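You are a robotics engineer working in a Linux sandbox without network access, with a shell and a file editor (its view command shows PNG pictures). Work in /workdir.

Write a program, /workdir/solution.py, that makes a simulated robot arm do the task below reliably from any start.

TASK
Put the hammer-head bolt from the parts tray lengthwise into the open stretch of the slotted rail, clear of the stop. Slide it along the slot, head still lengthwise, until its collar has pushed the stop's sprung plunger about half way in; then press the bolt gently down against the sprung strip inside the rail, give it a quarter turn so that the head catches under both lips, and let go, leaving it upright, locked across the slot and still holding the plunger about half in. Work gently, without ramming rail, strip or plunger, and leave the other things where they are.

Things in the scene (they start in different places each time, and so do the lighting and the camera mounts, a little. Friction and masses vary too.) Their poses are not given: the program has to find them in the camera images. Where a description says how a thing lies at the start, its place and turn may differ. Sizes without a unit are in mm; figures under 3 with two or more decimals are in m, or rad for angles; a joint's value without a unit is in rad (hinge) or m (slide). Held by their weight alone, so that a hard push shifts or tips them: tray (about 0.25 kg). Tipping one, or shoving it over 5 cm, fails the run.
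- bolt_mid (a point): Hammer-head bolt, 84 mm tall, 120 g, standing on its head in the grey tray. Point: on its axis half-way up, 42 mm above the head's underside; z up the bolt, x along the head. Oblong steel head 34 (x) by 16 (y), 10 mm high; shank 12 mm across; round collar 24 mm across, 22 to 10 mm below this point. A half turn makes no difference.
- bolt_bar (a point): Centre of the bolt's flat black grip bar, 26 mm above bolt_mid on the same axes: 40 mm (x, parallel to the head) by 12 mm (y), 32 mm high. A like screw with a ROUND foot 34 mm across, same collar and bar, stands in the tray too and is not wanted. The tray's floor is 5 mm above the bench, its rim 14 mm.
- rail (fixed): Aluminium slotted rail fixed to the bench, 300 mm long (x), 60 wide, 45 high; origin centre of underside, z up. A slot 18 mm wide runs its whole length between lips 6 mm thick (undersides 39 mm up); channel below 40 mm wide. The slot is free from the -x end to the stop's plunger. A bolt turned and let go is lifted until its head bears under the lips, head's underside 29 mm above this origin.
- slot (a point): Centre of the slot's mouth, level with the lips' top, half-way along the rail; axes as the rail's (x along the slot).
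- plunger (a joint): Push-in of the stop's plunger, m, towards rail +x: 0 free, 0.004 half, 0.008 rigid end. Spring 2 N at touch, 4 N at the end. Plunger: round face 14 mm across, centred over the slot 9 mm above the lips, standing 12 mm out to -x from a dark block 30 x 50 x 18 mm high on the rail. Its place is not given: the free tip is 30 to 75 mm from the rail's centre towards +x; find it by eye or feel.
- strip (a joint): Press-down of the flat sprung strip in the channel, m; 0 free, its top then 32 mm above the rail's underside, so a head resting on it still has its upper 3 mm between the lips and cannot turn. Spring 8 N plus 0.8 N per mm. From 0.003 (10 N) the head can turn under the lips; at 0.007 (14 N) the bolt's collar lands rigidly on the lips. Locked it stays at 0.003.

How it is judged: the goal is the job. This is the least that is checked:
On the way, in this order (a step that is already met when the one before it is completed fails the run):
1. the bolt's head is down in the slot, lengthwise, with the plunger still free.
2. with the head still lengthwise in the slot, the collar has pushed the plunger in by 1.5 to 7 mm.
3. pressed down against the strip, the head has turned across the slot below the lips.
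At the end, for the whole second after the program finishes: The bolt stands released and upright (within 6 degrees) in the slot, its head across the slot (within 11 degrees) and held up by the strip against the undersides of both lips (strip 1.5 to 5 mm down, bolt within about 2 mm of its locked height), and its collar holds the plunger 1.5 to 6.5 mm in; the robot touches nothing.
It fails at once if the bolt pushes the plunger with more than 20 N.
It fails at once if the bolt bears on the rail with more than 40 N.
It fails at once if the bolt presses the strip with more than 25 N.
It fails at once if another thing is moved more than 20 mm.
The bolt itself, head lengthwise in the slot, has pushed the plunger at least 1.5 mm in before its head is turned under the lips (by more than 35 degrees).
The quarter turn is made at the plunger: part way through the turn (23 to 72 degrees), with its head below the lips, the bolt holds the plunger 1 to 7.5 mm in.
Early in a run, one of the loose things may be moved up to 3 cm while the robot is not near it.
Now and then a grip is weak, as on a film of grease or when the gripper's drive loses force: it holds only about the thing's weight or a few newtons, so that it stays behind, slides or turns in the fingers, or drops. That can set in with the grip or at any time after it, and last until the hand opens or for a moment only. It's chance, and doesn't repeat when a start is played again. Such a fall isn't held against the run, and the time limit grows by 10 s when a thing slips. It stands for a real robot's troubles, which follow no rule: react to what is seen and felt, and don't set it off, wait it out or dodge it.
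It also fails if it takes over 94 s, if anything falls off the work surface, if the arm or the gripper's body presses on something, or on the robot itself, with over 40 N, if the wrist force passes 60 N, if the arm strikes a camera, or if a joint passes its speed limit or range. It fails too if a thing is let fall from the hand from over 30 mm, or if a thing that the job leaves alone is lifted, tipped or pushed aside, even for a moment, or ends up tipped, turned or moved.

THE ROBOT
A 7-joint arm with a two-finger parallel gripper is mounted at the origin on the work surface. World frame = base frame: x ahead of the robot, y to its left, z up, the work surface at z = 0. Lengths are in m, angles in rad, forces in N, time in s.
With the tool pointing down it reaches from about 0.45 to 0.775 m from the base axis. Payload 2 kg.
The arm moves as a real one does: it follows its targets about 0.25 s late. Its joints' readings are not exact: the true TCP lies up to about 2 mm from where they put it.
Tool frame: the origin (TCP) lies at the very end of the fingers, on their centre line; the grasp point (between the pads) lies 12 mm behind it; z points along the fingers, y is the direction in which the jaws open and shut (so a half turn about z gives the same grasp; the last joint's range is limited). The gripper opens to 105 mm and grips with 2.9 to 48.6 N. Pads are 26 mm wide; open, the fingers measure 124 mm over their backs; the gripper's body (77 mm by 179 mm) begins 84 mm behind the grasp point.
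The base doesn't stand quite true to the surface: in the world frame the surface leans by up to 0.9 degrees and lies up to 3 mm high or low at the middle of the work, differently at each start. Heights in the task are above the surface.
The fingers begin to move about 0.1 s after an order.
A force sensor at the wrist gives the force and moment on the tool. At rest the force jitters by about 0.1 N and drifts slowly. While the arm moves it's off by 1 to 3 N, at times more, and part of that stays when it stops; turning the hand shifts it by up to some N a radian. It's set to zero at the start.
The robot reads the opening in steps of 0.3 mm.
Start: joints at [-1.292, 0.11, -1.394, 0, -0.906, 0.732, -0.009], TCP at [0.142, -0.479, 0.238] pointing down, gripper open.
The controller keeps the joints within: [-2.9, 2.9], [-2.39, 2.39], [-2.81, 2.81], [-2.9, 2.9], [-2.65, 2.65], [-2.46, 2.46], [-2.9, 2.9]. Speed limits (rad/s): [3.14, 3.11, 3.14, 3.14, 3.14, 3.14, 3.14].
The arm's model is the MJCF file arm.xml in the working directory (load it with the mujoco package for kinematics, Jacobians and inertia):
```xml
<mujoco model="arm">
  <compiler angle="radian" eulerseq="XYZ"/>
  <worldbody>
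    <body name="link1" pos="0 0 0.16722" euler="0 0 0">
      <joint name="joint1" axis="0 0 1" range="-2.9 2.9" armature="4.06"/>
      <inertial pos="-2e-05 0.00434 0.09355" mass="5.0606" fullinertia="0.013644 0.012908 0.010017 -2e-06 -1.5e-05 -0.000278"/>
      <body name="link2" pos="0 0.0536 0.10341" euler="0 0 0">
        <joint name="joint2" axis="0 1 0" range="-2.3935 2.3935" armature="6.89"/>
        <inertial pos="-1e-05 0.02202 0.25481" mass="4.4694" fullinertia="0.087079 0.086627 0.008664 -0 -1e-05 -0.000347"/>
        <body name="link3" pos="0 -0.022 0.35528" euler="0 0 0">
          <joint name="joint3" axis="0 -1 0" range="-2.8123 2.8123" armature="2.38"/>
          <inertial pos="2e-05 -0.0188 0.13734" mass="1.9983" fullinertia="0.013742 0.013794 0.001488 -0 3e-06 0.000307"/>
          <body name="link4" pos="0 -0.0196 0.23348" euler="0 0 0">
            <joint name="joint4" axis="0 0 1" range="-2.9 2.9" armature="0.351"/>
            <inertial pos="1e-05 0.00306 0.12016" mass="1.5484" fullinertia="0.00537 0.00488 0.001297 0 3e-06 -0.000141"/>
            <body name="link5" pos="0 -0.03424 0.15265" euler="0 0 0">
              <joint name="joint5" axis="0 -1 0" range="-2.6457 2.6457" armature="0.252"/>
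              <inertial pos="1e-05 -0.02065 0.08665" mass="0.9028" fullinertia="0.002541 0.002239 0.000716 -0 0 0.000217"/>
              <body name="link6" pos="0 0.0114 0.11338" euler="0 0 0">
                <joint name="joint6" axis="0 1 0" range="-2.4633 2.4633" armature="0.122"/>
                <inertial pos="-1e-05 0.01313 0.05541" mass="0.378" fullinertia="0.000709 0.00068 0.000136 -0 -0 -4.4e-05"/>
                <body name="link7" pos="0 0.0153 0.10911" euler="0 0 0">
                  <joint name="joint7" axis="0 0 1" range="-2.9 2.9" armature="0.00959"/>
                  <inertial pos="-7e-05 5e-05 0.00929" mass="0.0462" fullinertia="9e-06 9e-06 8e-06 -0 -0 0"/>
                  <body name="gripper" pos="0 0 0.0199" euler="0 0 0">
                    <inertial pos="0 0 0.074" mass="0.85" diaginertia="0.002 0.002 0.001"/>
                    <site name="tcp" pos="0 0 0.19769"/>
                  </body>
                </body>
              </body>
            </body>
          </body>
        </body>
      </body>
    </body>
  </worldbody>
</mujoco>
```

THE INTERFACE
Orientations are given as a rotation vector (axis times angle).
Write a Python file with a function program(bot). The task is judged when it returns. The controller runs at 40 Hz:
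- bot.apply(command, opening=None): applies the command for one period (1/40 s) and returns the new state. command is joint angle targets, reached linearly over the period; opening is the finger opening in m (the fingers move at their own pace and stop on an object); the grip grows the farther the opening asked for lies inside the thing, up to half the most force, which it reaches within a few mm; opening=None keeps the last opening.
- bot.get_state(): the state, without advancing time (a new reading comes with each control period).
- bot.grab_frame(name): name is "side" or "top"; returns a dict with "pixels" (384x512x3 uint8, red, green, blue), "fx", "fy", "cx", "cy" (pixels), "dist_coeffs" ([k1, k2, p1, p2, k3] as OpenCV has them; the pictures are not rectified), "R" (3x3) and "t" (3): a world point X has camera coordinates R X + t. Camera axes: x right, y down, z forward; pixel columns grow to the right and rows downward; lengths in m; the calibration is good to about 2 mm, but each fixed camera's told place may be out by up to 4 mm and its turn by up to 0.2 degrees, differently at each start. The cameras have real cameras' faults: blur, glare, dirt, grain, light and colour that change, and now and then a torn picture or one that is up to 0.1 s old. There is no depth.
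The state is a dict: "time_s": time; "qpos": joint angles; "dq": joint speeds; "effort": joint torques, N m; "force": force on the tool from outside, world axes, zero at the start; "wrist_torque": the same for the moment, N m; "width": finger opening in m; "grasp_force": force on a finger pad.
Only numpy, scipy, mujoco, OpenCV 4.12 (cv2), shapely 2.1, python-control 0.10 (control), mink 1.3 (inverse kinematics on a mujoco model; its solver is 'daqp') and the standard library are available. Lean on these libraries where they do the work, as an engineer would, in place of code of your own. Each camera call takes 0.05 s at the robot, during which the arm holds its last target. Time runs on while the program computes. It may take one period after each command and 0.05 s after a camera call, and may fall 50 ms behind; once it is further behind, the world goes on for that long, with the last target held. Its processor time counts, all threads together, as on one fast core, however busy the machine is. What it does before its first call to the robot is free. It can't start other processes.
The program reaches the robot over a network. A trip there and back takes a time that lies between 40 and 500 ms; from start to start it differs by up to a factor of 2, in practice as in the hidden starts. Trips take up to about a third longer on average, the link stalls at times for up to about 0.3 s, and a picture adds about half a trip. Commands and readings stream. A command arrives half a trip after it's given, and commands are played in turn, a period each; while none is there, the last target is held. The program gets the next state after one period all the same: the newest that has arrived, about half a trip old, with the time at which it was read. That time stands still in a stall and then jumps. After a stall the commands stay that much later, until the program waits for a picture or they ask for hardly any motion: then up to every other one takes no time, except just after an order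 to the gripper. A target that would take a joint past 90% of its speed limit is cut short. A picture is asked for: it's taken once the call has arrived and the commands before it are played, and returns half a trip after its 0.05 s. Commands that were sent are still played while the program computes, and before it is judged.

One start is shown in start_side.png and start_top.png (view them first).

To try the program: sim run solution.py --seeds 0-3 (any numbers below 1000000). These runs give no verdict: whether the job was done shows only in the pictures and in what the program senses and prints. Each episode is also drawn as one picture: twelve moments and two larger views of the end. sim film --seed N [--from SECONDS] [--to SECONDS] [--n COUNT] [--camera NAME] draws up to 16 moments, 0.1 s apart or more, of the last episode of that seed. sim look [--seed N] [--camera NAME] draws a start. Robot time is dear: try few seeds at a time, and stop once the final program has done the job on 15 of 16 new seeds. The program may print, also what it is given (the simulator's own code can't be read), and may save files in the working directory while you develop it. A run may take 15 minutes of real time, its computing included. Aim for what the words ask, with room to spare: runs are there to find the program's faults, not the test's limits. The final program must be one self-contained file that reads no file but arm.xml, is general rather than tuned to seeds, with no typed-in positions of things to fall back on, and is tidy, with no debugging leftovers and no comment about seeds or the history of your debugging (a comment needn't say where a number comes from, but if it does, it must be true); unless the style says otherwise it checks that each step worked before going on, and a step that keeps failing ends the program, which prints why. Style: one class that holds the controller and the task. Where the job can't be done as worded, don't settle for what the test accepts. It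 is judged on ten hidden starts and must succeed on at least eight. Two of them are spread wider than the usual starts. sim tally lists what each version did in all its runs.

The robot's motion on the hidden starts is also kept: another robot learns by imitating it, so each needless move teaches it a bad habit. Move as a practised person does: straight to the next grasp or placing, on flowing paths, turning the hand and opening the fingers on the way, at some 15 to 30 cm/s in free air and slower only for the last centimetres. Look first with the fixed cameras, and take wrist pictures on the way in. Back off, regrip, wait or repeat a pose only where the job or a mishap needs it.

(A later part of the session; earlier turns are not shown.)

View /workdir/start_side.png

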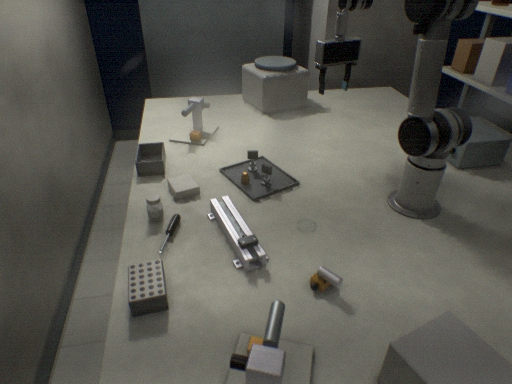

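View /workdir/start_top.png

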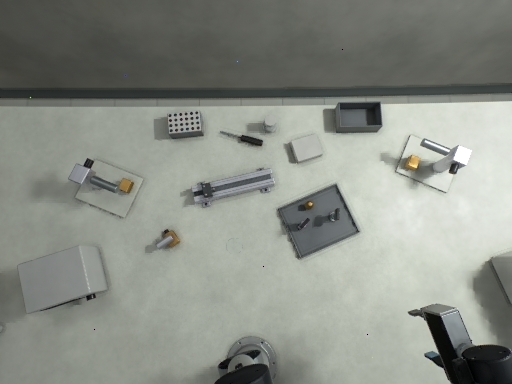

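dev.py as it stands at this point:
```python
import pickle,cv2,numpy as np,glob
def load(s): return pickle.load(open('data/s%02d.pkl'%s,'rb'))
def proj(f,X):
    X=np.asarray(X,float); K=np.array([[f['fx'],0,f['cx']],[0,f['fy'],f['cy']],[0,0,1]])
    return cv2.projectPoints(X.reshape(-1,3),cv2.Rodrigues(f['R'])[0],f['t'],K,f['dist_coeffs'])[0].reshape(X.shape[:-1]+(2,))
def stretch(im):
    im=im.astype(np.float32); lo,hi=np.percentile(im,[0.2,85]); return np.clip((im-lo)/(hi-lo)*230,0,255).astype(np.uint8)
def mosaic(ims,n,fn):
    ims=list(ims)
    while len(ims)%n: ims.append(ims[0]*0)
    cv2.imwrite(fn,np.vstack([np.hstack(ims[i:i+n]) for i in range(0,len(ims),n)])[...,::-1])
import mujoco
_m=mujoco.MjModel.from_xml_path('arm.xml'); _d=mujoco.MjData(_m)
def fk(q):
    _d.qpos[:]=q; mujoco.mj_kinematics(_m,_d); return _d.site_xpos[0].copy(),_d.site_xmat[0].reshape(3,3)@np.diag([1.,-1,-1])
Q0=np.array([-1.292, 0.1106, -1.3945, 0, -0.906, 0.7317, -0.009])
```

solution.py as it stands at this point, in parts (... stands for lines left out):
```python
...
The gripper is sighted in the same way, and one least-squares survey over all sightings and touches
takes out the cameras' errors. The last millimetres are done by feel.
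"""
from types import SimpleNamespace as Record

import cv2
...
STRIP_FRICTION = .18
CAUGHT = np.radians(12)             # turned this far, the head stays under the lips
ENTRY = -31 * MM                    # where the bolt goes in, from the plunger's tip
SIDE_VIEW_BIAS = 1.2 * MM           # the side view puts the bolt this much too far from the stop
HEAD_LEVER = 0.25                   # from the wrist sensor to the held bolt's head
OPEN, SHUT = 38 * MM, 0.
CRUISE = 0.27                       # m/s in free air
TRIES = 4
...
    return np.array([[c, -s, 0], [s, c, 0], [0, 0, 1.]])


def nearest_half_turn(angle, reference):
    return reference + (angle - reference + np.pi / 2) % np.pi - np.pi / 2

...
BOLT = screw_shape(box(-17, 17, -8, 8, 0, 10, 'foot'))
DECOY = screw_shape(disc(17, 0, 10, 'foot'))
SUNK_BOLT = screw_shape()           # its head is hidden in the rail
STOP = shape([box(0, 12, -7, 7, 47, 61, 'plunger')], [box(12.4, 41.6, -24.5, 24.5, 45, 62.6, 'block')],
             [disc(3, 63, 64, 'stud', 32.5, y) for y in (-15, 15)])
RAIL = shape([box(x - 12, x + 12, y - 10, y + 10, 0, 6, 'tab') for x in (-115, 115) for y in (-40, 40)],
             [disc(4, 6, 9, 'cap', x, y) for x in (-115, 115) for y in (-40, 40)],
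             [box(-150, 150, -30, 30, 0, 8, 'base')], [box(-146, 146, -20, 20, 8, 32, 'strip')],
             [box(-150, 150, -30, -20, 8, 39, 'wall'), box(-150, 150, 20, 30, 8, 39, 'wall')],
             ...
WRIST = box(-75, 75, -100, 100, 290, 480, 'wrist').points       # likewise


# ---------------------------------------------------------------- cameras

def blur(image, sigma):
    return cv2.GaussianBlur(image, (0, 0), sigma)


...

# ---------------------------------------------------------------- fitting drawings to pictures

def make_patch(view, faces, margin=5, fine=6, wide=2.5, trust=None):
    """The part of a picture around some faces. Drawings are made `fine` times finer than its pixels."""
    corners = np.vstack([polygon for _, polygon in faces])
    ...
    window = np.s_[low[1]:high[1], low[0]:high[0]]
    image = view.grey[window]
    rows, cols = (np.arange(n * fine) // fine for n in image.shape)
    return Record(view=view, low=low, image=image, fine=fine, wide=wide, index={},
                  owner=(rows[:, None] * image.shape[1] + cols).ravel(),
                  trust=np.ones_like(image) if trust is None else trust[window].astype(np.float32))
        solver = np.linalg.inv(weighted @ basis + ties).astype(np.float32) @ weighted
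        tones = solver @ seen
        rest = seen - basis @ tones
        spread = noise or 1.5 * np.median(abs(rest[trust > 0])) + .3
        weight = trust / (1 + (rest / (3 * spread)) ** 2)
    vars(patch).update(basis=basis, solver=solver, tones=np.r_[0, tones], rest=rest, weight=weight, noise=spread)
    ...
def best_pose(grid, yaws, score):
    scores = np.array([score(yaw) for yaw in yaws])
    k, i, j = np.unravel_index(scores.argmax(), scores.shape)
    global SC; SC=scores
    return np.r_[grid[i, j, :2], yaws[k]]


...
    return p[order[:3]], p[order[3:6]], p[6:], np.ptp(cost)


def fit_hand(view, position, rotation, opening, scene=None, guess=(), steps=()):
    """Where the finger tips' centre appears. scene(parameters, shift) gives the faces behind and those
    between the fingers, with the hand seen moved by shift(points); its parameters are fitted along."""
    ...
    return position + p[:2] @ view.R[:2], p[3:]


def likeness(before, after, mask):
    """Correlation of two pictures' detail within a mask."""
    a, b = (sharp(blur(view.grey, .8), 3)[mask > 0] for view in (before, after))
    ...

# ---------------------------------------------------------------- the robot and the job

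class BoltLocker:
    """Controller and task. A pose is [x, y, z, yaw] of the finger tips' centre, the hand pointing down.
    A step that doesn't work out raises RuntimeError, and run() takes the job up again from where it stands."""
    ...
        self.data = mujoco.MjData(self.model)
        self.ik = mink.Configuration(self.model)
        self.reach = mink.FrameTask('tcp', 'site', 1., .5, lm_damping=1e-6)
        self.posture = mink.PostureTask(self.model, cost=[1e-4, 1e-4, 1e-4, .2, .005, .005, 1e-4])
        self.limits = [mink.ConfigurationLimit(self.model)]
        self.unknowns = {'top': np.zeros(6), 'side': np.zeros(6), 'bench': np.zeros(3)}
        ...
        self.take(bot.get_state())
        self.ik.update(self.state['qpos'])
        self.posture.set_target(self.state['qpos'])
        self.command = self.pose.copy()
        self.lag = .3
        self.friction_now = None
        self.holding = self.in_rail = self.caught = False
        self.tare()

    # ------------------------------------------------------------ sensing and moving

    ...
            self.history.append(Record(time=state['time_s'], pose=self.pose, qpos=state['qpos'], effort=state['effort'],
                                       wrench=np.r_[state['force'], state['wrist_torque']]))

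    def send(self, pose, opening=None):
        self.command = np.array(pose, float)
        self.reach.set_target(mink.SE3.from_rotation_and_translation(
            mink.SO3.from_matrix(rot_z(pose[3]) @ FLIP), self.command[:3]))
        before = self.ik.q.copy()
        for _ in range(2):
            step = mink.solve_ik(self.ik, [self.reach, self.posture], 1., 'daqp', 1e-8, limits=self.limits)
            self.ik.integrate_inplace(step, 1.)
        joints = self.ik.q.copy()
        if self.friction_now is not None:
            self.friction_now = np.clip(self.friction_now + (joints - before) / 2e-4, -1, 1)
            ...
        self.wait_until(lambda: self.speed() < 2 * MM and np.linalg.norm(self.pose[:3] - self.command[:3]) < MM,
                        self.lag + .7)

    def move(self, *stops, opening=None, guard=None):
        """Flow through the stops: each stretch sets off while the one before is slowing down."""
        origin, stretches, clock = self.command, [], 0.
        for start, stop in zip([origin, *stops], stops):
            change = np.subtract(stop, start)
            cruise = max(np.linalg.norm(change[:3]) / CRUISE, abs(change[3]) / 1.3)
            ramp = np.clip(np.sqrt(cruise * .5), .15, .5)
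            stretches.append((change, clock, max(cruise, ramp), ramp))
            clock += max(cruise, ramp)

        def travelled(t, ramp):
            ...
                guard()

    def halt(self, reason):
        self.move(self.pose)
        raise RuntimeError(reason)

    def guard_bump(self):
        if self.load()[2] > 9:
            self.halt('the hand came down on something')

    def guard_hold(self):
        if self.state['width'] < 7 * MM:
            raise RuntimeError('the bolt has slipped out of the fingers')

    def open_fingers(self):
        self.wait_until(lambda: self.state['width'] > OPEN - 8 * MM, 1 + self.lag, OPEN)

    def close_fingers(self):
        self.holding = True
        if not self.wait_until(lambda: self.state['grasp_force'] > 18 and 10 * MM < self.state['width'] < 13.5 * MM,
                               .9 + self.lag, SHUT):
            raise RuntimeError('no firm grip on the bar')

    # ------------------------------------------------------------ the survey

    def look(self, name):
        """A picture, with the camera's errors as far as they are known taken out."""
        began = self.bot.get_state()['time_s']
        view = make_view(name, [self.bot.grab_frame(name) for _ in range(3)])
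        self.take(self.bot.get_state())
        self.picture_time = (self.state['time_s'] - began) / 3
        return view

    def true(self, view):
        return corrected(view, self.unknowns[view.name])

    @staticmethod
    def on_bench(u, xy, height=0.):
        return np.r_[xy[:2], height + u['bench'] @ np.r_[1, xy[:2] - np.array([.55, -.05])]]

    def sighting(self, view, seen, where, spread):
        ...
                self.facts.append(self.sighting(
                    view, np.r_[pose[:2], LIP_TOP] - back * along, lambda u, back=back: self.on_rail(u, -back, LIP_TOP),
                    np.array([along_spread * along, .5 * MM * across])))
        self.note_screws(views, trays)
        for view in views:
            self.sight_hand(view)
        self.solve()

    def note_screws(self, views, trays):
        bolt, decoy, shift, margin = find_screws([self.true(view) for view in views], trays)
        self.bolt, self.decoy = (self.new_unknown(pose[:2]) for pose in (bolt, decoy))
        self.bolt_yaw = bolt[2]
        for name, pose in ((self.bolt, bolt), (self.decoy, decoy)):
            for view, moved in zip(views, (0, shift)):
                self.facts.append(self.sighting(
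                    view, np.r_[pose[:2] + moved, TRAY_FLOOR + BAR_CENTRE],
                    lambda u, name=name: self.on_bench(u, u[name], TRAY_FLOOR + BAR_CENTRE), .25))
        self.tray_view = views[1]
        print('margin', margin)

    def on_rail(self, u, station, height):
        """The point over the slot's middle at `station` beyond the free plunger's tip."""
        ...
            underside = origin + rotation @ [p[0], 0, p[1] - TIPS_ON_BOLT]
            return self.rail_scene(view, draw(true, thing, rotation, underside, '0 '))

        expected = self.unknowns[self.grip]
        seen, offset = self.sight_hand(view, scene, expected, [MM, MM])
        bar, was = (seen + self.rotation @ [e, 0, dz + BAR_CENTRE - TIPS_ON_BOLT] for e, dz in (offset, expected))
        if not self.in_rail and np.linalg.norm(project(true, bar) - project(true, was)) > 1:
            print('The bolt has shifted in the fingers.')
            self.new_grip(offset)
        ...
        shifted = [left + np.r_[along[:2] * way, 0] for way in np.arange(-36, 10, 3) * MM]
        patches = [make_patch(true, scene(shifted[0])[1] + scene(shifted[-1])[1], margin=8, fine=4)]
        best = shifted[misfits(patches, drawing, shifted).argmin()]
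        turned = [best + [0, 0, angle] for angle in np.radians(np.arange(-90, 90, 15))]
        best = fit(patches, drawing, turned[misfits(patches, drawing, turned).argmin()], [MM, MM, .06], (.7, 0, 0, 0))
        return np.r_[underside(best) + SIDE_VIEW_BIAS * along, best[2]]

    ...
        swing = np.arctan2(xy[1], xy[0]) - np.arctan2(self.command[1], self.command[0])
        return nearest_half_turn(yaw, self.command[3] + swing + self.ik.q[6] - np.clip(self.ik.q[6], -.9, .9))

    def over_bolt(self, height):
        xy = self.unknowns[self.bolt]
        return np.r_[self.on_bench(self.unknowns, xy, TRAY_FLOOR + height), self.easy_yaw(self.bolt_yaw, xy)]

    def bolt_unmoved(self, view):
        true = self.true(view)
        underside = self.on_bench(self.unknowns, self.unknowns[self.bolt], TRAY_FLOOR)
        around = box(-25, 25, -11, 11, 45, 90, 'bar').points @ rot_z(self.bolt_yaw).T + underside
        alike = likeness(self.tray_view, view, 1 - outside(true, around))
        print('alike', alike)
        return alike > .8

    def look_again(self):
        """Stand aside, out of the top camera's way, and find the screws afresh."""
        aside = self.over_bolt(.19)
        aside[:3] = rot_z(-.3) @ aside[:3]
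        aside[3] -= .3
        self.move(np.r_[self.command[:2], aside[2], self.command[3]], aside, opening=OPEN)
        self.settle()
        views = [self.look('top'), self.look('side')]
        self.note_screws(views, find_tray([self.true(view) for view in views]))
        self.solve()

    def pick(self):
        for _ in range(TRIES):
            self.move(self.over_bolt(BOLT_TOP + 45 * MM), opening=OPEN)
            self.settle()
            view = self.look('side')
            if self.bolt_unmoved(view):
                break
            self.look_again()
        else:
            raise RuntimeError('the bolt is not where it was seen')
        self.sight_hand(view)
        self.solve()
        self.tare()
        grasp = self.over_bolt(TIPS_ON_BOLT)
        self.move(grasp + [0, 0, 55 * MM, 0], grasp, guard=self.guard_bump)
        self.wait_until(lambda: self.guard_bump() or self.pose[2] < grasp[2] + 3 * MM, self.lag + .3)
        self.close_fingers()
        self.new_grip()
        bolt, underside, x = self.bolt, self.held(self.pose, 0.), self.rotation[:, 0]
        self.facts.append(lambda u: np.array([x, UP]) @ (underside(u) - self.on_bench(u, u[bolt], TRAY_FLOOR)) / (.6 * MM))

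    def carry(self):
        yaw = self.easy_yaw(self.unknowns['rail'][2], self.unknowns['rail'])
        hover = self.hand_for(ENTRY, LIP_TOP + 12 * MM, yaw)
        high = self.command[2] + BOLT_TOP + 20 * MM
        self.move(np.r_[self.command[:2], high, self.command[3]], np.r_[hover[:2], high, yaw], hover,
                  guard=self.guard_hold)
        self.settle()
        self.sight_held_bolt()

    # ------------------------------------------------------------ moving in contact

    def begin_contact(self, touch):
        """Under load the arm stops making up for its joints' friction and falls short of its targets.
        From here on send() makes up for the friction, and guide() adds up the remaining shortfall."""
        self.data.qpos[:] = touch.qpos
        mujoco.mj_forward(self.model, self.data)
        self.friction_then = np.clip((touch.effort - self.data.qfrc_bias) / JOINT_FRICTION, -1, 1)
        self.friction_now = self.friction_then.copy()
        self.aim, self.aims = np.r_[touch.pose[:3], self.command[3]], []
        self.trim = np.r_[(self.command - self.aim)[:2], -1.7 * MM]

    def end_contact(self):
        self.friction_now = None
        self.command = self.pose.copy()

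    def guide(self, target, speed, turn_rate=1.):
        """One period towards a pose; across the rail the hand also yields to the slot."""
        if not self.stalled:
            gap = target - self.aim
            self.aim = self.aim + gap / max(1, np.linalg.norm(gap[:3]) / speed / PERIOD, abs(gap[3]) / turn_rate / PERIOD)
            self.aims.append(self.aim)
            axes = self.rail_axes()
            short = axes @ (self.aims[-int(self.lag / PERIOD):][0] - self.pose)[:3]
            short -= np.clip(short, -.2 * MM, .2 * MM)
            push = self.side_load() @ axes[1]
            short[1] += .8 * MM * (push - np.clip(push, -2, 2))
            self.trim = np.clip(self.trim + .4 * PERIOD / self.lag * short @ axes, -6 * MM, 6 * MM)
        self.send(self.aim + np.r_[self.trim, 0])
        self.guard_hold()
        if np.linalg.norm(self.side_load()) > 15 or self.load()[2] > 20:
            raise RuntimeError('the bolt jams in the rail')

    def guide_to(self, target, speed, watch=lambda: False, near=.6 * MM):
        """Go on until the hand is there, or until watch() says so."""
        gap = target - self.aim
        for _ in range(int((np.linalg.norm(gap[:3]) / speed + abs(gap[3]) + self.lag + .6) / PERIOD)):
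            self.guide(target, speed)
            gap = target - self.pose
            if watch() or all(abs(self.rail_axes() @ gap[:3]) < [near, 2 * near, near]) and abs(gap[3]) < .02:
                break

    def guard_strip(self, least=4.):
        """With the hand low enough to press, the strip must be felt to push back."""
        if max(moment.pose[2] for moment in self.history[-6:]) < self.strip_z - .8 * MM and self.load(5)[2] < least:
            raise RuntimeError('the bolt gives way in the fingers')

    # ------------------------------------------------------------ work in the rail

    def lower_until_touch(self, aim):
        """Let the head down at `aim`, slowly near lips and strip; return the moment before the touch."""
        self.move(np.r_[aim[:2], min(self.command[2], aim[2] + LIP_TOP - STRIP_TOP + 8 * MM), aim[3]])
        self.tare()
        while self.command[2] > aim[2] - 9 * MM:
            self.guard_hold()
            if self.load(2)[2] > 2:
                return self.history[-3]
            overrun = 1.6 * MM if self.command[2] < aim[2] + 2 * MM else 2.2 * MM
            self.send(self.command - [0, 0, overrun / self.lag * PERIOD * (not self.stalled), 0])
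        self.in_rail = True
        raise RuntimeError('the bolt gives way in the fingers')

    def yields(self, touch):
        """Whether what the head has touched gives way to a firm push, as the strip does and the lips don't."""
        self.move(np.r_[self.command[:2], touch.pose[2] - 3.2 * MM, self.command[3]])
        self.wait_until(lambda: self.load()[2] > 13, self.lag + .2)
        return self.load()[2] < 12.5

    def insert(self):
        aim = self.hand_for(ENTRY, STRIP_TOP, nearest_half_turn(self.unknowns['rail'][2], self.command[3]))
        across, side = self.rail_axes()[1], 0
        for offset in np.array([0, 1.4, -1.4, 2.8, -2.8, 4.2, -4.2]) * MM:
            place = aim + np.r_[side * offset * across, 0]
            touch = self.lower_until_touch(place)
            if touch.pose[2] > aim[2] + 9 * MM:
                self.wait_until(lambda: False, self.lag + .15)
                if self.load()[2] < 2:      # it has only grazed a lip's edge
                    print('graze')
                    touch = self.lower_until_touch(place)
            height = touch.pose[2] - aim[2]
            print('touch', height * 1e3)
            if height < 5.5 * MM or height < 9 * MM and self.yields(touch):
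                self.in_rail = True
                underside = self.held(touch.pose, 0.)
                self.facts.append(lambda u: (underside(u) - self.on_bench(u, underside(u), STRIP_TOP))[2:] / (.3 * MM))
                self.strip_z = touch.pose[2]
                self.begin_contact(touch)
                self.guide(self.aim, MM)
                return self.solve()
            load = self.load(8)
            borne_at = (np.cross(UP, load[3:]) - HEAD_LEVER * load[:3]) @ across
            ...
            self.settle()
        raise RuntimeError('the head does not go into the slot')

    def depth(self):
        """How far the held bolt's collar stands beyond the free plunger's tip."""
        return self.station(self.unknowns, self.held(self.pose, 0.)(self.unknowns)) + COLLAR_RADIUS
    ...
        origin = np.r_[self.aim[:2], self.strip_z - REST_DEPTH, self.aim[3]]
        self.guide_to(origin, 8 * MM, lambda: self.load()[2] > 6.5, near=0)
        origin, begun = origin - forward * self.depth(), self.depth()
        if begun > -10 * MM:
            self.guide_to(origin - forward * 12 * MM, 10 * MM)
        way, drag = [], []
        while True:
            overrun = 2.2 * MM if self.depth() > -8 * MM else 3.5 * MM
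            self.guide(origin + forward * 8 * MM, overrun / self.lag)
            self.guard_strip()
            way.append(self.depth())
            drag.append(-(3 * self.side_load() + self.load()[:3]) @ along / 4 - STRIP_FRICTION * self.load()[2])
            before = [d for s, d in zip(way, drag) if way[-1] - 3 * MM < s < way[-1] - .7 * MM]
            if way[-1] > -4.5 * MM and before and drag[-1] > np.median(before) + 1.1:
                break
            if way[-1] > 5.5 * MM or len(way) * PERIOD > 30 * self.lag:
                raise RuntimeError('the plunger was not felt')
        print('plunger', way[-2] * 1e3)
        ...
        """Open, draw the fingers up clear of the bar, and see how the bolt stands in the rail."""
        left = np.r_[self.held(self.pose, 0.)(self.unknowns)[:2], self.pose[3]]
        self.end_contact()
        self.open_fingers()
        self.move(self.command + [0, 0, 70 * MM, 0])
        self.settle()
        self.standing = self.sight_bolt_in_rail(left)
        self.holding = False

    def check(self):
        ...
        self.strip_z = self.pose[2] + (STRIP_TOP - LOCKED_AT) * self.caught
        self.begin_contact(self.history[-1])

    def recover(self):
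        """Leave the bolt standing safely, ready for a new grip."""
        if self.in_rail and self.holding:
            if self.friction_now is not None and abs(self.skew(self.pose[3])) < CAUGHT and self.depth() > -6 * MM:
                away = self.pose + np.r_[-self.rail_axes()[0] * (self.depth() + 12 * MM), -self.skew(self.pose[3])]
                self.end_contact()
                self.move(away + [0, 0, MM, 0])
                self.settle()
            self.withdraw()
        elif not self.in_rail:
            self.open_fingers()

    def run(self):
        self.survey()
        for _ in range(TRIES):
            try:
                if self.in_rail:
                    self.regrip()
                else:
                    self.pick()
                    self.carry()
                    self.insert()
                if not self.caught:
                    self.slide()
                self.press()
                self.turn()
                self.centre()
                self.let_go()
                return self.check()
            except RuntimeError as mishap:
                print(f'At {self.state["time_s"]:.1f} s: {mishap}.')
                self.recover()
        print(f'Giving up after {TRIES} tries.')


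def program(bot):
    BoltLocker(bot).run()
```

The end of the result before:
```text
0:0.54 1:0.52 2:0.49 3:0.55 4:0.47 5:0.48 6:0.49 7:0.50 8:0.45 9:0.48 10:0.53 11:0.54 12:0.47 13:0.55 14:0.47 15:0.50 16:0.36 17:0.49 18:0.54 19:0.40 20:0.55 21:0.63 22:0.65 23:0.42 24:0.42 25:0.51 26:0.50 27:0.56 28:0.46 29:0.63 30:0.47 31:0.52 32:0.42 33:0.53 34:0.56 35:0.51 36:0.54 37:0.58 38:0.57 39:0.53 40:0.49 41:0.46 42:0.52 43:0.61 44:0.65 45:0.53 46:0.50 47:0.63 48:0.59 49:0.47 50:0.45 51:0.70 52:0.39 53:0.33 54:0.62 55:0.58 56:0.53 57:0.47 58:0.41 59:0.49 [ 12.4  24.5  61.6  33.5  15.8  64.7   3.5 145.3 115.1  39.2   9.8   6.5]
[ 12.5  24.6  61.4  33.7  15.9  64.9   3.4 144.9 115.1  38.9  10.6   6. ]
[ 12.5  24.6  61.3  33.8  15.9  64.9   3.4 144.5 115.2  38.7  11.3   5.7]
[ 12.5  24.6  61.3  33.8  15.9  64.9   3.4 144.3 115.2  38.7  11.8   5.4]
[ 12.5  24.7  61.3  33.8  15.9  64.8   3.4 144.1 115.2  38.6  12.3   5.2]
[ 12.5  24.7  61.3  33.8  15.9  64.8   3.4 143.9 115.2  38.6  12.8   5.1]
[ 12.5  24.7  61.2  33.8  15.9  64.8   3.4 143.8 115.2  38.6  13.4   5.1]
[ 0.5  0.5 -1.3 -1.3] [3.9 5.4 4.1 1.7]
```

```bash
cd /workdir; python - <<'E'
s=open('solution.py').read()
def rep(a,b):
    global s
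    assert s.count(a)==1,(s.count(a),a)
    s=s.replace(a,b)
def between(a,b,new):
    global s
    i=s.index(a); j=s.index(b,i); s=s[:i]+new+s[j:]
rep("box(0, 12, -7, 7, 47, 61, 'plunger')], [box(12.4, 41.6, -24.5, 24.5, 45, 62.6, 'block')]","box(0, 12, -5.5, 5.5, 48.5, 59.5, 'plunger')], [box(12.5, 41.5, -24.6, 24.6, 45, 61.6, 'block')]")
rep("disc(3, 63, 64, 'stud', 32.5, y) for y in (-15, 15)","disc(3.4, 62, 65, 'stud', 33.8, y) for y in (-16, 16)")
rep("disc(4, 6, 9, 'cap', x, y) for x in (-115, 115) for y in (-40, 40)","disc(4, 6, 11, 'cap', x, y) for x in (-115, 115) for y in (-39, 39)")
rep("-146, 146","-144, 144")
rep("    global SC; SC=scores\n","")
rep('''def nearest_half_turn''','''def rot_y(angle):
    c, s = np.cos(angle), np.sin(angle)
    return np.array([[c, 0, s], [0, 1., 0], [-s, 0, c]])


def nearest_half_turn''')
between("def fit_hand(","def likeness",'''def fit_hand(view, position, rotation, opening, scene=None, guesses=((),), steps=()):
    """Where the finger tips' centre appears. scene(parameters, hand rotation, hand origin) gives the faces
    behind the fingers and those between them; its parameters are fitted along, from the best of `guesses`."""
    hand = hand_shape(opening)
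    sight = (position - view.eye) / np.linalg.norm(position - view.eye)

    def drawing(view, p):
        rolled, origin = cv2.Rodrigues(sight * p[2])[0] @ rotation, position + p[:2] @ view.R[:2]
        behind, between = scene(p[3:], rolled, origin) if scene else ([], [])
        return behind + draw_hand(view, hand, rolled, origin, between)

    hidden = [WRIST] * (view.name == 'top') + [BRACKET] * bool(((view.eye - position) @ rotation)[0] < .1)
    trust = outside(view, *(points @ rotation.T + position for points in hidden))
    extent = draw(view, hand, rotation, position) + (scene(guesses[-1], rotation, position)[1] if scene else [])
    patch = make_patch(view, extent, margin=5, fine=5, wide=2, trust=trust)
    shift = fit([patch], lambda view, p: drawing(view, np.r_[p, 0, guesses[0]]), [0, 0], [MM, MM], (1.5, 1.5, .7))
    starts = [np.r_[shift, 0, guess] for guess in guesses]
    start = starts[misfits([patch], drawing, starts).argmin()]
    p = fit([patch], drawing, start, [MM, MM, .008, *steps], (.7, 0, 0, 0) if scene else (0, 0))
    return position + p[:2] @ view.R[:2], p[3:]


def newcomers(view, empty):
    """The view as a ratio to a picture of the scene without the bolt, slow changes of light taken out."""
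    ratio = (view.grey + 10) / (empty + 10)
    ratio = np.clip(128 * ratio / np.median(ratio), 0, 255)
    light = cv2.medianBlur(ratio.astype(np.uint8), 41)
    return Record(**{**vars(view), 'grey': np.clip(128 * ratio / np.maximum(light, 1), 50, 200).astype(np.float32)})


def find_dropped(views, ground, allowed):
    """The way the bolt rests (one of RESTS), and its bar centre's x and y and its yaw, in newcomers() views.
    ground(points) is the height of what it would rest on; allowed(points) masks the search."""
    options = []
    for rest in RESTS:
        def drawing(view, p, rest=rest):
            rotation = rot_z(p[2]) @ rest.rotation
            centre = np.r_[p[:2], ground(np.r_[p[:2], 0]) + rest.height]
            return draw(view, BOLT, rotation, centre - BAR_CENTRE * rotation[:, 2], '0 ')

        grid = work_area(0., 3 * MM)
        grid[..., 2] = ground(grid) + rest.height
        dark = np.prod([np.maximum(128 - sample(view, blur(view.grey, 1.5), grid), 0) for view in views], 0)
        dark = blur(dark * allowed(grid).astype(np.float32), 2)
        xy = grid[np.unravel_index(dark.argmax(), dark.shape)][:2]
        turns = [np.r_[xy, yaw] for yaw in np.radians(np.arange(0, 360, 15))]
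        patches = [make_patch(view, [face for p in turns for face in drawing(view, p)], fine=4, wide=5) for view in views]
        for patch in patches:
            patch.fixed_noise = 4.
        cost = misfits(patches, drawing, turns, .7)
        bare = sum(9 * np.log1p((sharp(patch.image, patch.wide) / 12) ** 2).sum() for patch in patches)
        best = cost.argmin()
        for start in (turns[best], turns[(best + 12) % 24]):
            p = fit(patches, drawing, start, [MM, MM, .04], (1.5, 1.5, 1, 1, .5, 0, 0))
            options.append((bare - misfits(patches, drawing, [p])[0], rest, p))
    print([(round(g), r.name, p) for g, r, p in options])
    return max(options, key=lambda option: option[0])


''')
rep("spread = noise or 1.5","spread = noise or patch.fixed_noise or 1.5")
rep("wide=wide, index={},","wide=wide, index={}, fixed_noise=noise,")
rep("wide=2.5, trust=None):","wide=2.5, trust=None, noise=None):")
rep(""", fine=4, wide=5) for view in views]
        for patch in patches:
            patch.fixed_noise = 4.
""",""", fine=4, wide=5, noise=4.)
                   for view in views]
""")
rep("\n\n\n# ---------------------------------------------------------------- cameras","""

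# The ways the bolt can rest. dip: angle of its axis from the vertical; height: of the bar's centre; width: for the jaws.
RESTS = [Record(name=name, dip=dip, height=height * MM, width=width * MM, rotation=rot_y(dip) @ rot_z(roll))
         for name, dip, roll, height, width in (('standing', 0., 0., 68, 12), ('lying flat', 1.686, np.pi / 2, 8, 40),
                                                ('lying on edge', 1.513, 0., 21, 12))]


# ---------------------------------------------------------------- cameras""")

# --- class
rep("""        self.command = self.pose.copy()
        self.lag""","""        self.home = self.command = self.pose
        self.lean = 0.
        self.lag""")
rep("self.holding = self.in_rail = self.caught = False","self.holding = self.in_rail = self.caught = self.lost = False")
between("    def send(self","        joints = self.ik.q.copy()",'''    def solve_joints(self, pose, lean):
        \"\"\"Move self.ik on to a nearby pose; return how far it misses.\"\"\"
        self.reach.set_target(mink.SE3.from_rotation_and_translation(
            mink.SO3.from_matrix(rot_z(pose[3]) @ rot_y(lean) @ FLIP), pose[:3]))
        for _ in range(2):
            step = mink.solve_ik(self.ik, [self.reach, self.posture], 1., 'daqp', 1e-8, limits=self.limits)
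            self.ik.integrate_inplace(step, 1.)
        return np.linalg.norm(self.reach.compute_error(self.ik))

    def send(self, pose, opening=None):
        self.command = np.array(pose, float)
        before = self.ik.q.copy()
        self.solve_joints(self.command, self.lean)
''')
between("    def move(self","    def halt",'''    def move(self, *stops, opening=None, guard=None):
        """Follow flow(). A stop is a pose, with the hand's lean about the jaws' axis as a fifth number if any."""
        for point in flow(np.r_[self.command, self.lean], *stops):
            self.lean = point[4]
            self.send(point[:4], opening)
            if guard:
                guard()

''')
rep("class BoltLocker:",'''def flow(*stops):
    """A smooth path, one point a period: each stretch sets off while the one before is slowing down."""
    stops = [np.r_[stop, 0][:5] for stop in stops]
    stretches, clock = [], 0.
    for change in np.diff(stops, axis=0):
        span = max(np.linalg.norm(change[:3]) / CRUISE, np.linalg.norm(change[3:] / [1.3, .7]))
        ramp = np.clip(np.sqrt(span * .5), .15, .5)
        stretches.append((change, clock, max(span, ramp), ramp))
        clock += max(span, ramp)
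    time = np.arange(PERIOD, max(sum(stretch[1:]) for stretch in stretches) + PERIOD, PERIOD)[:, None]

    def travelled(t, ramp):
        rise = np.clip(t, 0, ramp)
        return rise / 2 - np.sin(np.pi * rise / ramp) * ramp / (2 * np.pi) + np.maximum(t - ramp, 0)

    return stops[0] + sum(change * (travelled(time - begin, ramp) - travelled(time - begin - span, ramp)) / span
                          for change, begin, span, ramp in stretches)


class BoltLocker:''')
rep("        self.move(self.pose)\n","        self.move(np.r_[self.pose, self.lean])\n")
between("    def guard_hold","    # ------------------------------------------------------------ the survey",'''    def guard_hold(self):
        if self.state['width'] < 7 * MM:
            self.holding, self.lost = False, not self.in_rail
            rush = self.command - self.sent_before
            for share in np.linspace(1, 0, 8):
                self.send(self.command + share * rush)
            raise RuntimeError('the bolt has slipped out of the fingers')

    def creep_down(self, lowest, overrun, force=2.):
        """Go down, with the targets `overrun` ahead of the arm, until a touch; say whether one was felt."""
        while self.load(2)[2] < force and self.command[2] > lowest:
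            self.send(self.command - [0, 0, overrun / self.lag * PERIOD * (not self.stalled), 0])
            if self.holding:
                self.guard_hold()
        return self.load(2)[2] >= force

    def open_fingers(self, opening=OPEN):
        self.wait_until(lambda: self.state['width'] > opening - 8 * MM, 1 + self.lag, opening)
        self.holding = False

    def close_fingers(self, width=12 * MM):
        if not self.wait_until(lambda: self.state['grasp_force'] > 18 and abs(self.state['width'] / width - 1) < .14,
                               .9 + self.lag, SHUT):
            self.lost = self.state['width'] < 7 * MM
            self.open_fingers(width + 26 * MM)
            raise RuntimeError('no firm grip on the bar')
        self.holding = True

''')
rep("        self.command = np.array(pose, float)\n","        self.sent_before, self.command = self.command, np.array(pose, float)\n")
rep("self.home = self.command = self.pose","self.home = self.command = self.sent_before = self.pose")
rep("""        self.note_screws(views, trays)
        for view in views:
            self.sight_hand(view)
        self.solve()
""","""        self.note_screws(views, trays)
        for view in views:
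            self.sight_hand(view)
        self.solve()
        self.without_bolt = {view.name: self.paint_out_bolt(view) for view in views}
""")
rep("""        self.tray_view = views[1]
        print('margin', margin)
""","""        self.tray, self.tray_view = trays[0], views[1]
        self.bolt_base = TRAY_FLOOR
        print('margin', margin)

    def around_bolt(self, view, *size):
        \"\"\"Mask of a box around the standing bolt.\"\"\"
        underside = self.on_bench(self.unknowns, self.unknowns[self.bolt], self.bolt_base)
        return 1 - outside(self.true(view), box(*size, '').points @ rot_z(self.bolt_yaw).T + underside)

    def paint_out_bolt(self, view):
        return cv2.inpaint(view.grey, self.around_bolt(view, -25, 25, -15, 15, -3, 90), 3, cv2.INPAINT_NS)
""")
between("        expected = self.unknowns[self.grip]\n","        bar, was","""        expected = self.unknowns[self.grip]
        slides = [0] if self.in_rail else [0, 6, 12, 18, 3, 9, 15, -3, -6, -9, -12, -15, -18, -21, -24]
        seen, offset = self.sight_hand(view, scene, [expected + [0, slide * MM] for slide in slides], [MM, MM])
""")
rep("np.arange(-90, 90, 15))]\n        best = fit","np.arange(-30, 31, 10))]\n        best = fit")
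between("    def over_bolt","    # ------------------------------------------------------------ moving in contact",'''    def over_bolt(self, height):
        xy = self.unknowns[self.bolt]
        return np.r_[self.on_bench(self.unknowns, xy, self.bolt_base + height), self.easy_yaw(self.bolt_yaw, xy)]

    def risen(self):
        """The pose above the present one at which a held bolt clears everything on the bench."""
        return np.r_[self.command[:2], max(self.command[2], self.on_bench(self.unknowns, self.command, CLEAR)[2]),
                     self.command[3]]

    def look_again(self):
        """Stand aside, out of the top camera's way, and find the screws in the tray afresh."""
        aside = np.r_[rot_z(-.3) @ self.over_bolt(CLEAR)[:3], self.command[3]]
        self.move(self.risen(), aside, opening=OPEN)
        self.settle()
        views = [self.look('top'), self.look('side')]
        self.note_screws(views, find_tray([self.true(view) for view in views]))
        self.solve()

    def pick(self):
        for _ in range(TRIES):
            self.move(self.over_bolt(BOLT_TOP + 45 * MM), opening=OPEN)
            self.settle()
            view = self.look('side')
            alike = likeness(self.tray_view, view, self.around_bolt(view, -25, 25, -11, 11, 45, 90))
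            print('alike', alike)
            if alike > .75:
                break
            print('The bolt is not where it was seen.')
            self.search() if self.grip else self.look_again()
        else:
            raise RuntimeError('the bolt is never where it was seen')
        self.sight_hand(view)
        self.solve()
        self.tare()
        grasp = self.over_bolt(TIPS_ON_BOLT)
        self.move(grasp + [0, 0, 55 * MM, 0], grasp, guard=self.guard_bump)
        self.wait_until(lambda: self.guard_bump() or self.pose[2] < grasp[2] + 3 * MM, self.lag + .3)
        self.new_grip()
        self.close_fingers()
        bolt, base, underside, x = self.bolt, self.bolt_base, self.held(self.pose, 0.), self.rotation[:, 0]
        self.facts.append(lambda u: np.array([x, UP]) @ (underside(u) - self.on_bench(u, u[bolt], base)) / (.6 * MM))

    def carry(self):
        """Stop high enough over the rail that a bolt which has slid down in the fingers does not strike it."""
        yaw = self.easy_yaw(self.unknowns['rail'][2], self.unknowns['rail'])
        hover, risen = self.hand_for(ENTRY, LIP_TOP + 26 * MM, yaw), self.risen()
        self.move(risen, np.r_[hover[:2], risen[2], yaw], hover, guard=self.guard_hold)
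        self.settle()
        self.sight_held_bolt()

    # ------------------------------------------------------------ a dropped bolt

    def ground(self, points):
        """Height of the bench, or of the tray's floor, under points."""
        in_tray = (abs((points - np.r_[self.tray[:2], 0]) @ rot_z(self.tray[2]))[..., :2] < [.12, .1]).all(-1)
        bench = self.unknowns['bench']
        return bench[0] + (points[..., :2] - BENCH_MIDDLE) @ bench[1:] + TRAY_FLOOR * in_tray

    def search(self):
        """Look for the bolt from the starting pose, where the pictures can be compared with the first ones."""
        self.move(self.risen(), self.home, opening=OPEN)
        self.settle()
        views = [self.look('top'), self.look('side')]
        decoy, way = self.unknowns[self.decoy], np.array([self.tray[:2], self.unknowns['rail'][:2]])

        def allowed(points):
            xy = points[..., :2]
            return ((xy > way.min(0) - .17).all(-1) & (xy < way.max(0) + .17).all(-1)
                    & (np.linalg.norm(xy - decoy, axis=-1) > 35 * MM))

        gain, rest, pose = find_dropped([newcomers(self.true(view), self.without_bolt[view.name]) for view in views],
                                        self.ground, allowed)
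        if gain < 150:
            raise RuntimeError('the bolt is nowhere to be seen')
        print(f'The bolt is {rest.name} at x = {pose[0]:.3f}, y = {pose[1]:.3f}.')
        if rest.dip:
            self.stand_up(rest, pose)
            self.look_again()
        else:
            self.bolt, self.bolt_yaw, self.tray_view = self.new_unknown(pose[:2]), pose[2], views[1]
            bolt, bar = self.bolt, np.r_[pose[:2], self.ground(np.r_[pose[:2], 0]) + BAR_CENTRE]
            base = self.bolt_base = bar[2] - self.on_bench(self.unknowns, bar, BAR_CENTRE)[2]
            self.facts += [self.sighting(view, bar, lambda u: self.on_bench(u, u[bolt], base + BAR_CENTRE), .4)
                           for view in views]
        self.lost = False

    def joint_travel(self, stops):
        """The longest way any joint goes through the stops from here, infinite if one is out of reach."""
        start, joints, miss = self.ik.q.copy(), [], 0.
        for point in flow(np.r_[self.command, self.lean], *stops)[::4]:
            miss = max(miss, self.solve_joints(point[:4], point[4]))
            joints.append(self.ik.q.copy())
        self.ik.update(start)
        steps = abs(np.diff(joints, axis=0))
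        return steps.sum(0).max() if miss < MM and steps.max() < 2.4 * 4 * PERIOD else np.inf

    def plan_stand_up(self, rest, pose, place):
        """Hand poses for taking the lying bolt's bar at a slant, and for standing it at `place`."""
        bar = np.r_[pose[:2], self.ground(np.r_[pose[:2], 0]) + rest.height]
        axis = rot_z(pose[2]) @ rest.rotation[:, 2]
        towards_base = np.arctan2(-place[1], -place[0])
        plans = []
        for slant, sense, swing in itertools.product((.75, .5), (1, -1), (0, 1, -1, 2, -2)):
            yaw = np.unwrap([self.easy_yaw(pose[2], pose), pose[2] + np.pi * (sense < 0)])[1]
            tips = bar - 6 * MM * rot_z(pose[2]) @ rot_y(slant)[:, 2]
            tips[2] = max(tips[2], bar[2] - rest.height + 13 * MM * np.sin(slant) + 2 * MM)
            take = np.r_[tips, yaw, sense * slant]
            heading = np.unwrap([pose[2], towards_base + np.pi + swing])[1]
            upright = rot_z(heading) @ rot_y(-rest.dip) @ rot_z(-pose[2])
            put = np.r_[place + upright @ (tips - bar + BAR_CENTRE * axis), yaw + heading - pose[2],
                        sense * (slant - rest.dip)]
            above = [np.r_[stop[:2], place[2] + CLEAR + 20 * MM, stop[3:]] for stop in (take, put)]
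            plans.append((self.joint_travel([above[0], take, *above, put]) + (slant < .6), take, put, above))
        cost, *plan = min(plans, key=lambda plan: plan[0])
        if np.isinf(cost):
            raise RuntimeError('the bolt lies out of reach')
        return plan

    def stand_up(self, rest, pose):
        """Stand the lying bolt on its old place in the tray."""
        place = self.on_bench(self.unknowns, self.unknowns[self.bolt_place], TRAY_FLOOR)
        take, put, above = self.plan_stand_up(rest, pose, place)
        opening = rest.width + 24 * MM
        try:
            self.move(above[0], take + [0, 0, 16 * MM, 0, 0], opening=opening)
            self.settle()
            self.tare()
            if self.creep_down(take[2], 3 * MM, 3.):
                self.move(np.r_[self.pose + [0, 0, MM, 0], self.lean])
            self.settle()
            self.close_fingers(rest.width)
            self.move(*above, put + [0, 0, 14 * MM, 0, 0], guard=self.guard_hold)
            self.settle()
            self.tare()
            self.creep_down(put[2] - 12 * MM, 2 * MM)
            self.move(np.r_[self.pose, self.lean])
            self.open_fingers(opening)
            self.move(np.r_[self.command + np.r_[45 * MM * self.rotation[:, 2], 0], self.lean])
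        finally:
            self.move(np.r_[self.risen(), self.lean], np.r_[self.risen()[:3], self.command[3]])

''')
rep("        self.bolt_yaw = bolt[2]\n","        self.bolt_place, self.bolt_yaw = self.bolt, bolt[2]\n")
rep("xy[:2] - np.array([.55, -.05])]]","xy[:2] - BENCH_MIDDLE]]")
rep("CRUISE =","CLEAR = 0.165                       # finger tips above the bench when carrying\nBENCH_MIDDLE = np.array([.55, -.05])  # where the bench's height and lean are reckoned from\nCRUISE =")
rep("from types import","import itertools\nfrom types import")
rep("        self.friction_now = None\n        self.holding","        self.friction_now = self.grip = None\n        self.holding")
between("    def lower_until_touch","    def depth(self)",'''    def lower(self, aim):
        """Let the head down at `aim` until it bears on something. Return the moment before the touch, and
        whether it has reached the strip, which gives way to a firm push where a lip does not."""
        self.move(np.r_[aim[:2], min(self.command[2], aim[2] + LIP_TOP - STRIP_TOP + 7 * MM), aim[3]], guard=self.guard_hold)
        self.wait_until(lambda: self.pose[2] < self.command[2] + 3 * MM, self.lag)
        self.tare()
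        while self.creep_down(aim[2] + 2 * MM, 2.2 * MM) or self.creep_down(aim[2] - 9 * MM, 1.6 * MM):
            touch = self.history[-3]
            print('touch', (touch.pose[2] - aim[2]) * 1e3)
            if touch.pose[2] < aim[2] + 4.5 * MM:
                return touch, True
            self.move(np.r_[self.command[:2], touch.pose[2] - 3.2 * MM, aim[3]])
            self.wait_until(lambda: self.load()[2] > 13, self.lag + .2)
            force, given = self.load()[2], touch.pose[2] - self.pose[2]
            print('push', force, given * 1e3)
            if force > 6.5:
                return touch, force < 11 and given > 1.2 * MM
            if force > 2:
                break
        self.sight_held_bolt()
        underside = self.held(self.pose, 0.)(self.unknowns)
        self.in_rail = underside[2] < self.on_bench(self.unknowns, underside, LIP_TOP - 6 * MM)[2]
        if self.in_rail:
            raise RuntimeError('the bolt gives way in the fingers')
        return self.history[-1], False

    def insert(self):
        """Lower the head into the slot; if it meets a lip, try again to the side away from that lip."""
        yaw, across, side = nearest_half_turn(self.unknowns['rail'][2], self.command[3]), self.rail_axes()[1], 0
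        for offset in np.array([0, 1.4, -1.4, 2.8, -2.8]) * MM:
            touch, self.in_rail = self.lower(self.hand_for(ENTRY, STRIP_TOP, yaw) + np.r_[side * offset * across, 0])
            if self.in_rail:
                break
            load = self.load(8)
            borne_at = (np.cross(UP, load[3:]) - HEAD_LEVER * load[:3]) @ across
            side = side or -np.sign(borne_at)
            print('lip', borne_at / load[2] * 1e3, load)
            self.move(np.r_[self.command[:2], touch.pose[2] + 5 * MM, yaw])
            self.settle()
        else:
            raise RuntimeError('the head does not go into the slot')
        underside = self.held(touch.pose, 0.)
        self.facts.append(lambda u: (underside(u) - self.on_bench(u, underside(u), STRIP_TOP))[2:] / (.3 * MM))
        self.strip_z = touch.pose[2]
        self.begin_contact(touch)
        self.guide(self.aim, MM)
        self.solve()
        if self.unknowns[self.grip][1] < -6 * MM:
            raise RuntimeError('the bolt hangs too low in the fingers to be turned')

''')
rep("if way[-1] > -4.5 * MM and before","if way[-1] > max(way[0] + 4 * MM, -8 * MM) and before")
rep("if way[-1] > 5.5 * MM or","if way[-1] > 7 * MM or")
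rep("origin + forward * 8 * MM, overrun","origin + forward * 10 * MM, overrun")
rep("""        if begun > -10 * MM:
            self.guide_to(origin - forward * 12 * MM, 10 * MM)""","""        if begun > -9 * MM:
            self.guide_to(origin - forward * 12 * MM, 10 * MM)""")
rep("""        self.standing = self.sight_bolt_in_rail(left)
        self.holding = False
""","""        self.standing = self.sight_bolt_in_rail(left)
""")
rep("""        self.open_fingers()
        self.move(self.command + [0, 0, 70""","""        self.open_fingers()
        self.move(self.command + [0, 0, 70""")
rep("""        self.tare()
        self.move(grasp + [0, 0, 45 * MM, 0], grasp, opening=OPEN, guard=self.guard_bump)""","""        self.tare()
        self.move(grasp + [0, 0, 60 * MM, 0], grasp, opening=WIDE_OPEN, guard=self.guard_bump)""")
rep("OPEN, SHUT = 38 * MM, 0.","SHUT, OPEN, WIDE_OPEN = 0., 38 * MM, 56 * MM")
between("    def recover(self)","def program",'''    def recover(self):
        """Leave the bolt standing safely, ready for a new grip."""
        if self.lost:
            self.in_rail = self.caught = False
        elif self.in_rail:
            if self.holding and abs(self.skew(self.pose[3])) < CAUGHT and self.depth() > -6 * MM:
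                away = self.pose + np.r_[-self.rail_axes()[0] * (self.depth() + 14 * MM), -self.skew(self.pose[3])]
                self.end_contact()
                self.move(away + [0, 0, MM, 0])
                self.settle()
            if self.pose[2] < self.hand_for(0., LIP_TOP + 20 * MM, 0.)[2]:
                self.withdraw()

    def attempt(self):
        if self.in_rail:
            self.regrip()
        else:
            if not self.holding:
                self.fetch()
            self.carry()
            self.insert()
        if not self.caught:
            self.slide()
        self.press()
        self.turn()
        self.centre()
        self.let_go()
        self.check()

    def fetch(self):
        """A bolt that has slipped close by may have stayed where it stood; pick() searches if it hasn't."""
        if self.lost and np.linalg.norm(self.pose[:2] - self.unknowns[self.bolt]) > 30 * MM:
            self.search()
        self.lost = False
        self.pick()

    def run(self):
        self.survey()
        for _ in range(TRIES):
            try:
                return self.attempt()
            except RuntimeError as mishap:
                print(f'At {self.state["time_s"]:.1f} s: {mishap}.')
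                self.recover()
        print(f'Giving up after {TRIES} tries.')


''')
rep("SIDE_VIEW_BIAS = 1.2","SIDE_VIEW_BIAS = 0.0")
rep("1e-4, .2, .005, .005","1e-4, .01, .005, .005")
open('solution.py','w').write(s)
E
sed -i "s/stand_up recover/stand_up search recover/" wrap.txt
cat > t8.py <<'E'
from dev import *; from solution import *; import time
class B:
    def get_state(s): return dict(time_s=0,qpos=Q0,effort=Q0*0,force=np.zeros(3),wrist_torque=np.zeros(3))
L=BoltLocker(B()); L.tray=np.array([.5,-.3,1.5]); rng=np.random.default_rng(0); ok=0; t=time.time()
for i in range(30):
    p=np.r_[rng.uniform(.42,.65),rng.uniform(-.35,.1),rng.uniform(-3,3)]; pl=np.r_[rng.uniform(.4,.58),rng.uniform(-.4,-.2),.005]
    try: a=L.plan_stand_up(RESTS[1],p,pl); ok+=1; print(p.round(2),a[0][3:].round(2),a[1][3:].round(2),round(L.joint_travel([a[2][0],a[0],*a[2],a[1]]),2))
    except RuntimeError: print(p.round(2),'no')
print(ok,(time.time()-t)/30)
E
export OMP_NUM_THREADS=1 OPENBLAS_NUM_THREADS=1; python t8.py
```

```text
[ 0.57 -0.23 -2.75] [3.53 0.75] [ 4.75 -0.94] 2.89
[ 0.63 -0.08  1.38] [ 4.52 -0.75] [4.74 0.94] 2.7
[ 0.61 -0.35  2.14] [2.14 0.5 ] [ 1.44 -1.19] 1.67
[0.46 0.04 0.25] [ 3.39 -0.75] [1.53 0.94] 2.58
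[ 0.43 -0.29  1.02] [ 4.17 -0.75] [3.65 0.94] 2.47
[0.51 0.1  2.89] [2.89 0.5 ] [ 1.52 -1.19] 3.08
[ 0.58 -0.17 -2.19] [4.09 0.75] [ 4.78 -0.94] 3.09
[ 0.49 -0.13  2.34] [2.34 0.5 ] [ 0.48 -1.19] 2.49
[ 0.55 -0.21  0.57] [ 3.71 -0.75] [3.53 0.94] 2.44
[ 0.62 -0.25  0.74] [ 3.88 -0.5 ] [4.63 1.19] 2.66
[ 0.6  -0.24  2.26] [2.26 0.5 ] [ 1.32 -1.19] 2.08
[ 0.45 -0.15  1.78] [ 4.92 -0.75] [4.42 0.94] 3.02
[ 0.51 -0.26 -2.46] [ 0.69 -0.75] [1.55 0.94] 2.66
[ 0.57 -0.26  2.65] [2.65 0.5 ] [ 0.32 -1.19] 2.44
[ 0.56  0.07 -0.36] [ 2.78 -0.75] [1.66 0.94] 2.65
[ 0.52 -0.07  2.97] [2.97 0.5 ] [ 4.79 -1.19] 2.72
[ 0.59 -0.13  0.18] [ 3.32 -0.5 ] [3.61 1.19] 2.79
[ 0.59 -0.03  2.59] [2.59 0.5 ] [ 1.46 -1.19] 2.68
[ 0.63  0.09 -2.91] [3.37 0.5 ] [ 1.65 -1.19] 2.39
[ 0.64 -0.28  2.84] [2.84 0.5 ] [ 4.89 -1.19] 2.6
[ 0.53 -0.25  1.81] [ 4.95 -0.75] [3.59 0.94] 2.9
[ 0.54 -0.15  2.59] [2.59 0.5 ] [ 1.44 -1.19] 2.11
[ 0.56 -0.34  1.32] [ 4.46 -0.75] [3.59 0.94] 2.6
[ 0.54  0.07 -2.6 ] [3.68 0.5 ] [ 4.67 -1.19] 2.25
[ 0.5  -0.16  2.8 ] [2.8 0.5] [ 0.39 -1.19] 2.65
[ 0.48  0.05 -1.64] [ 1.5  -0.75] [1.46 0.94] 2.61
[ 0.55 -0.1   1.86] [ 5.   -0.75] [4.54 0.94] 2.96
[0.51 0.02 0.76] [ 3.9  -0.75] [3.62 0.94] 2.95
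[ 0.55 -0.08  2.09] [ 5.23 -0.75] [4.5  0.94] 3.11
[ 0.63 -0.33  1.94] [1.94 0.75] [ 1.54 -0.94] 2.67
30 0.32330105304718015
```

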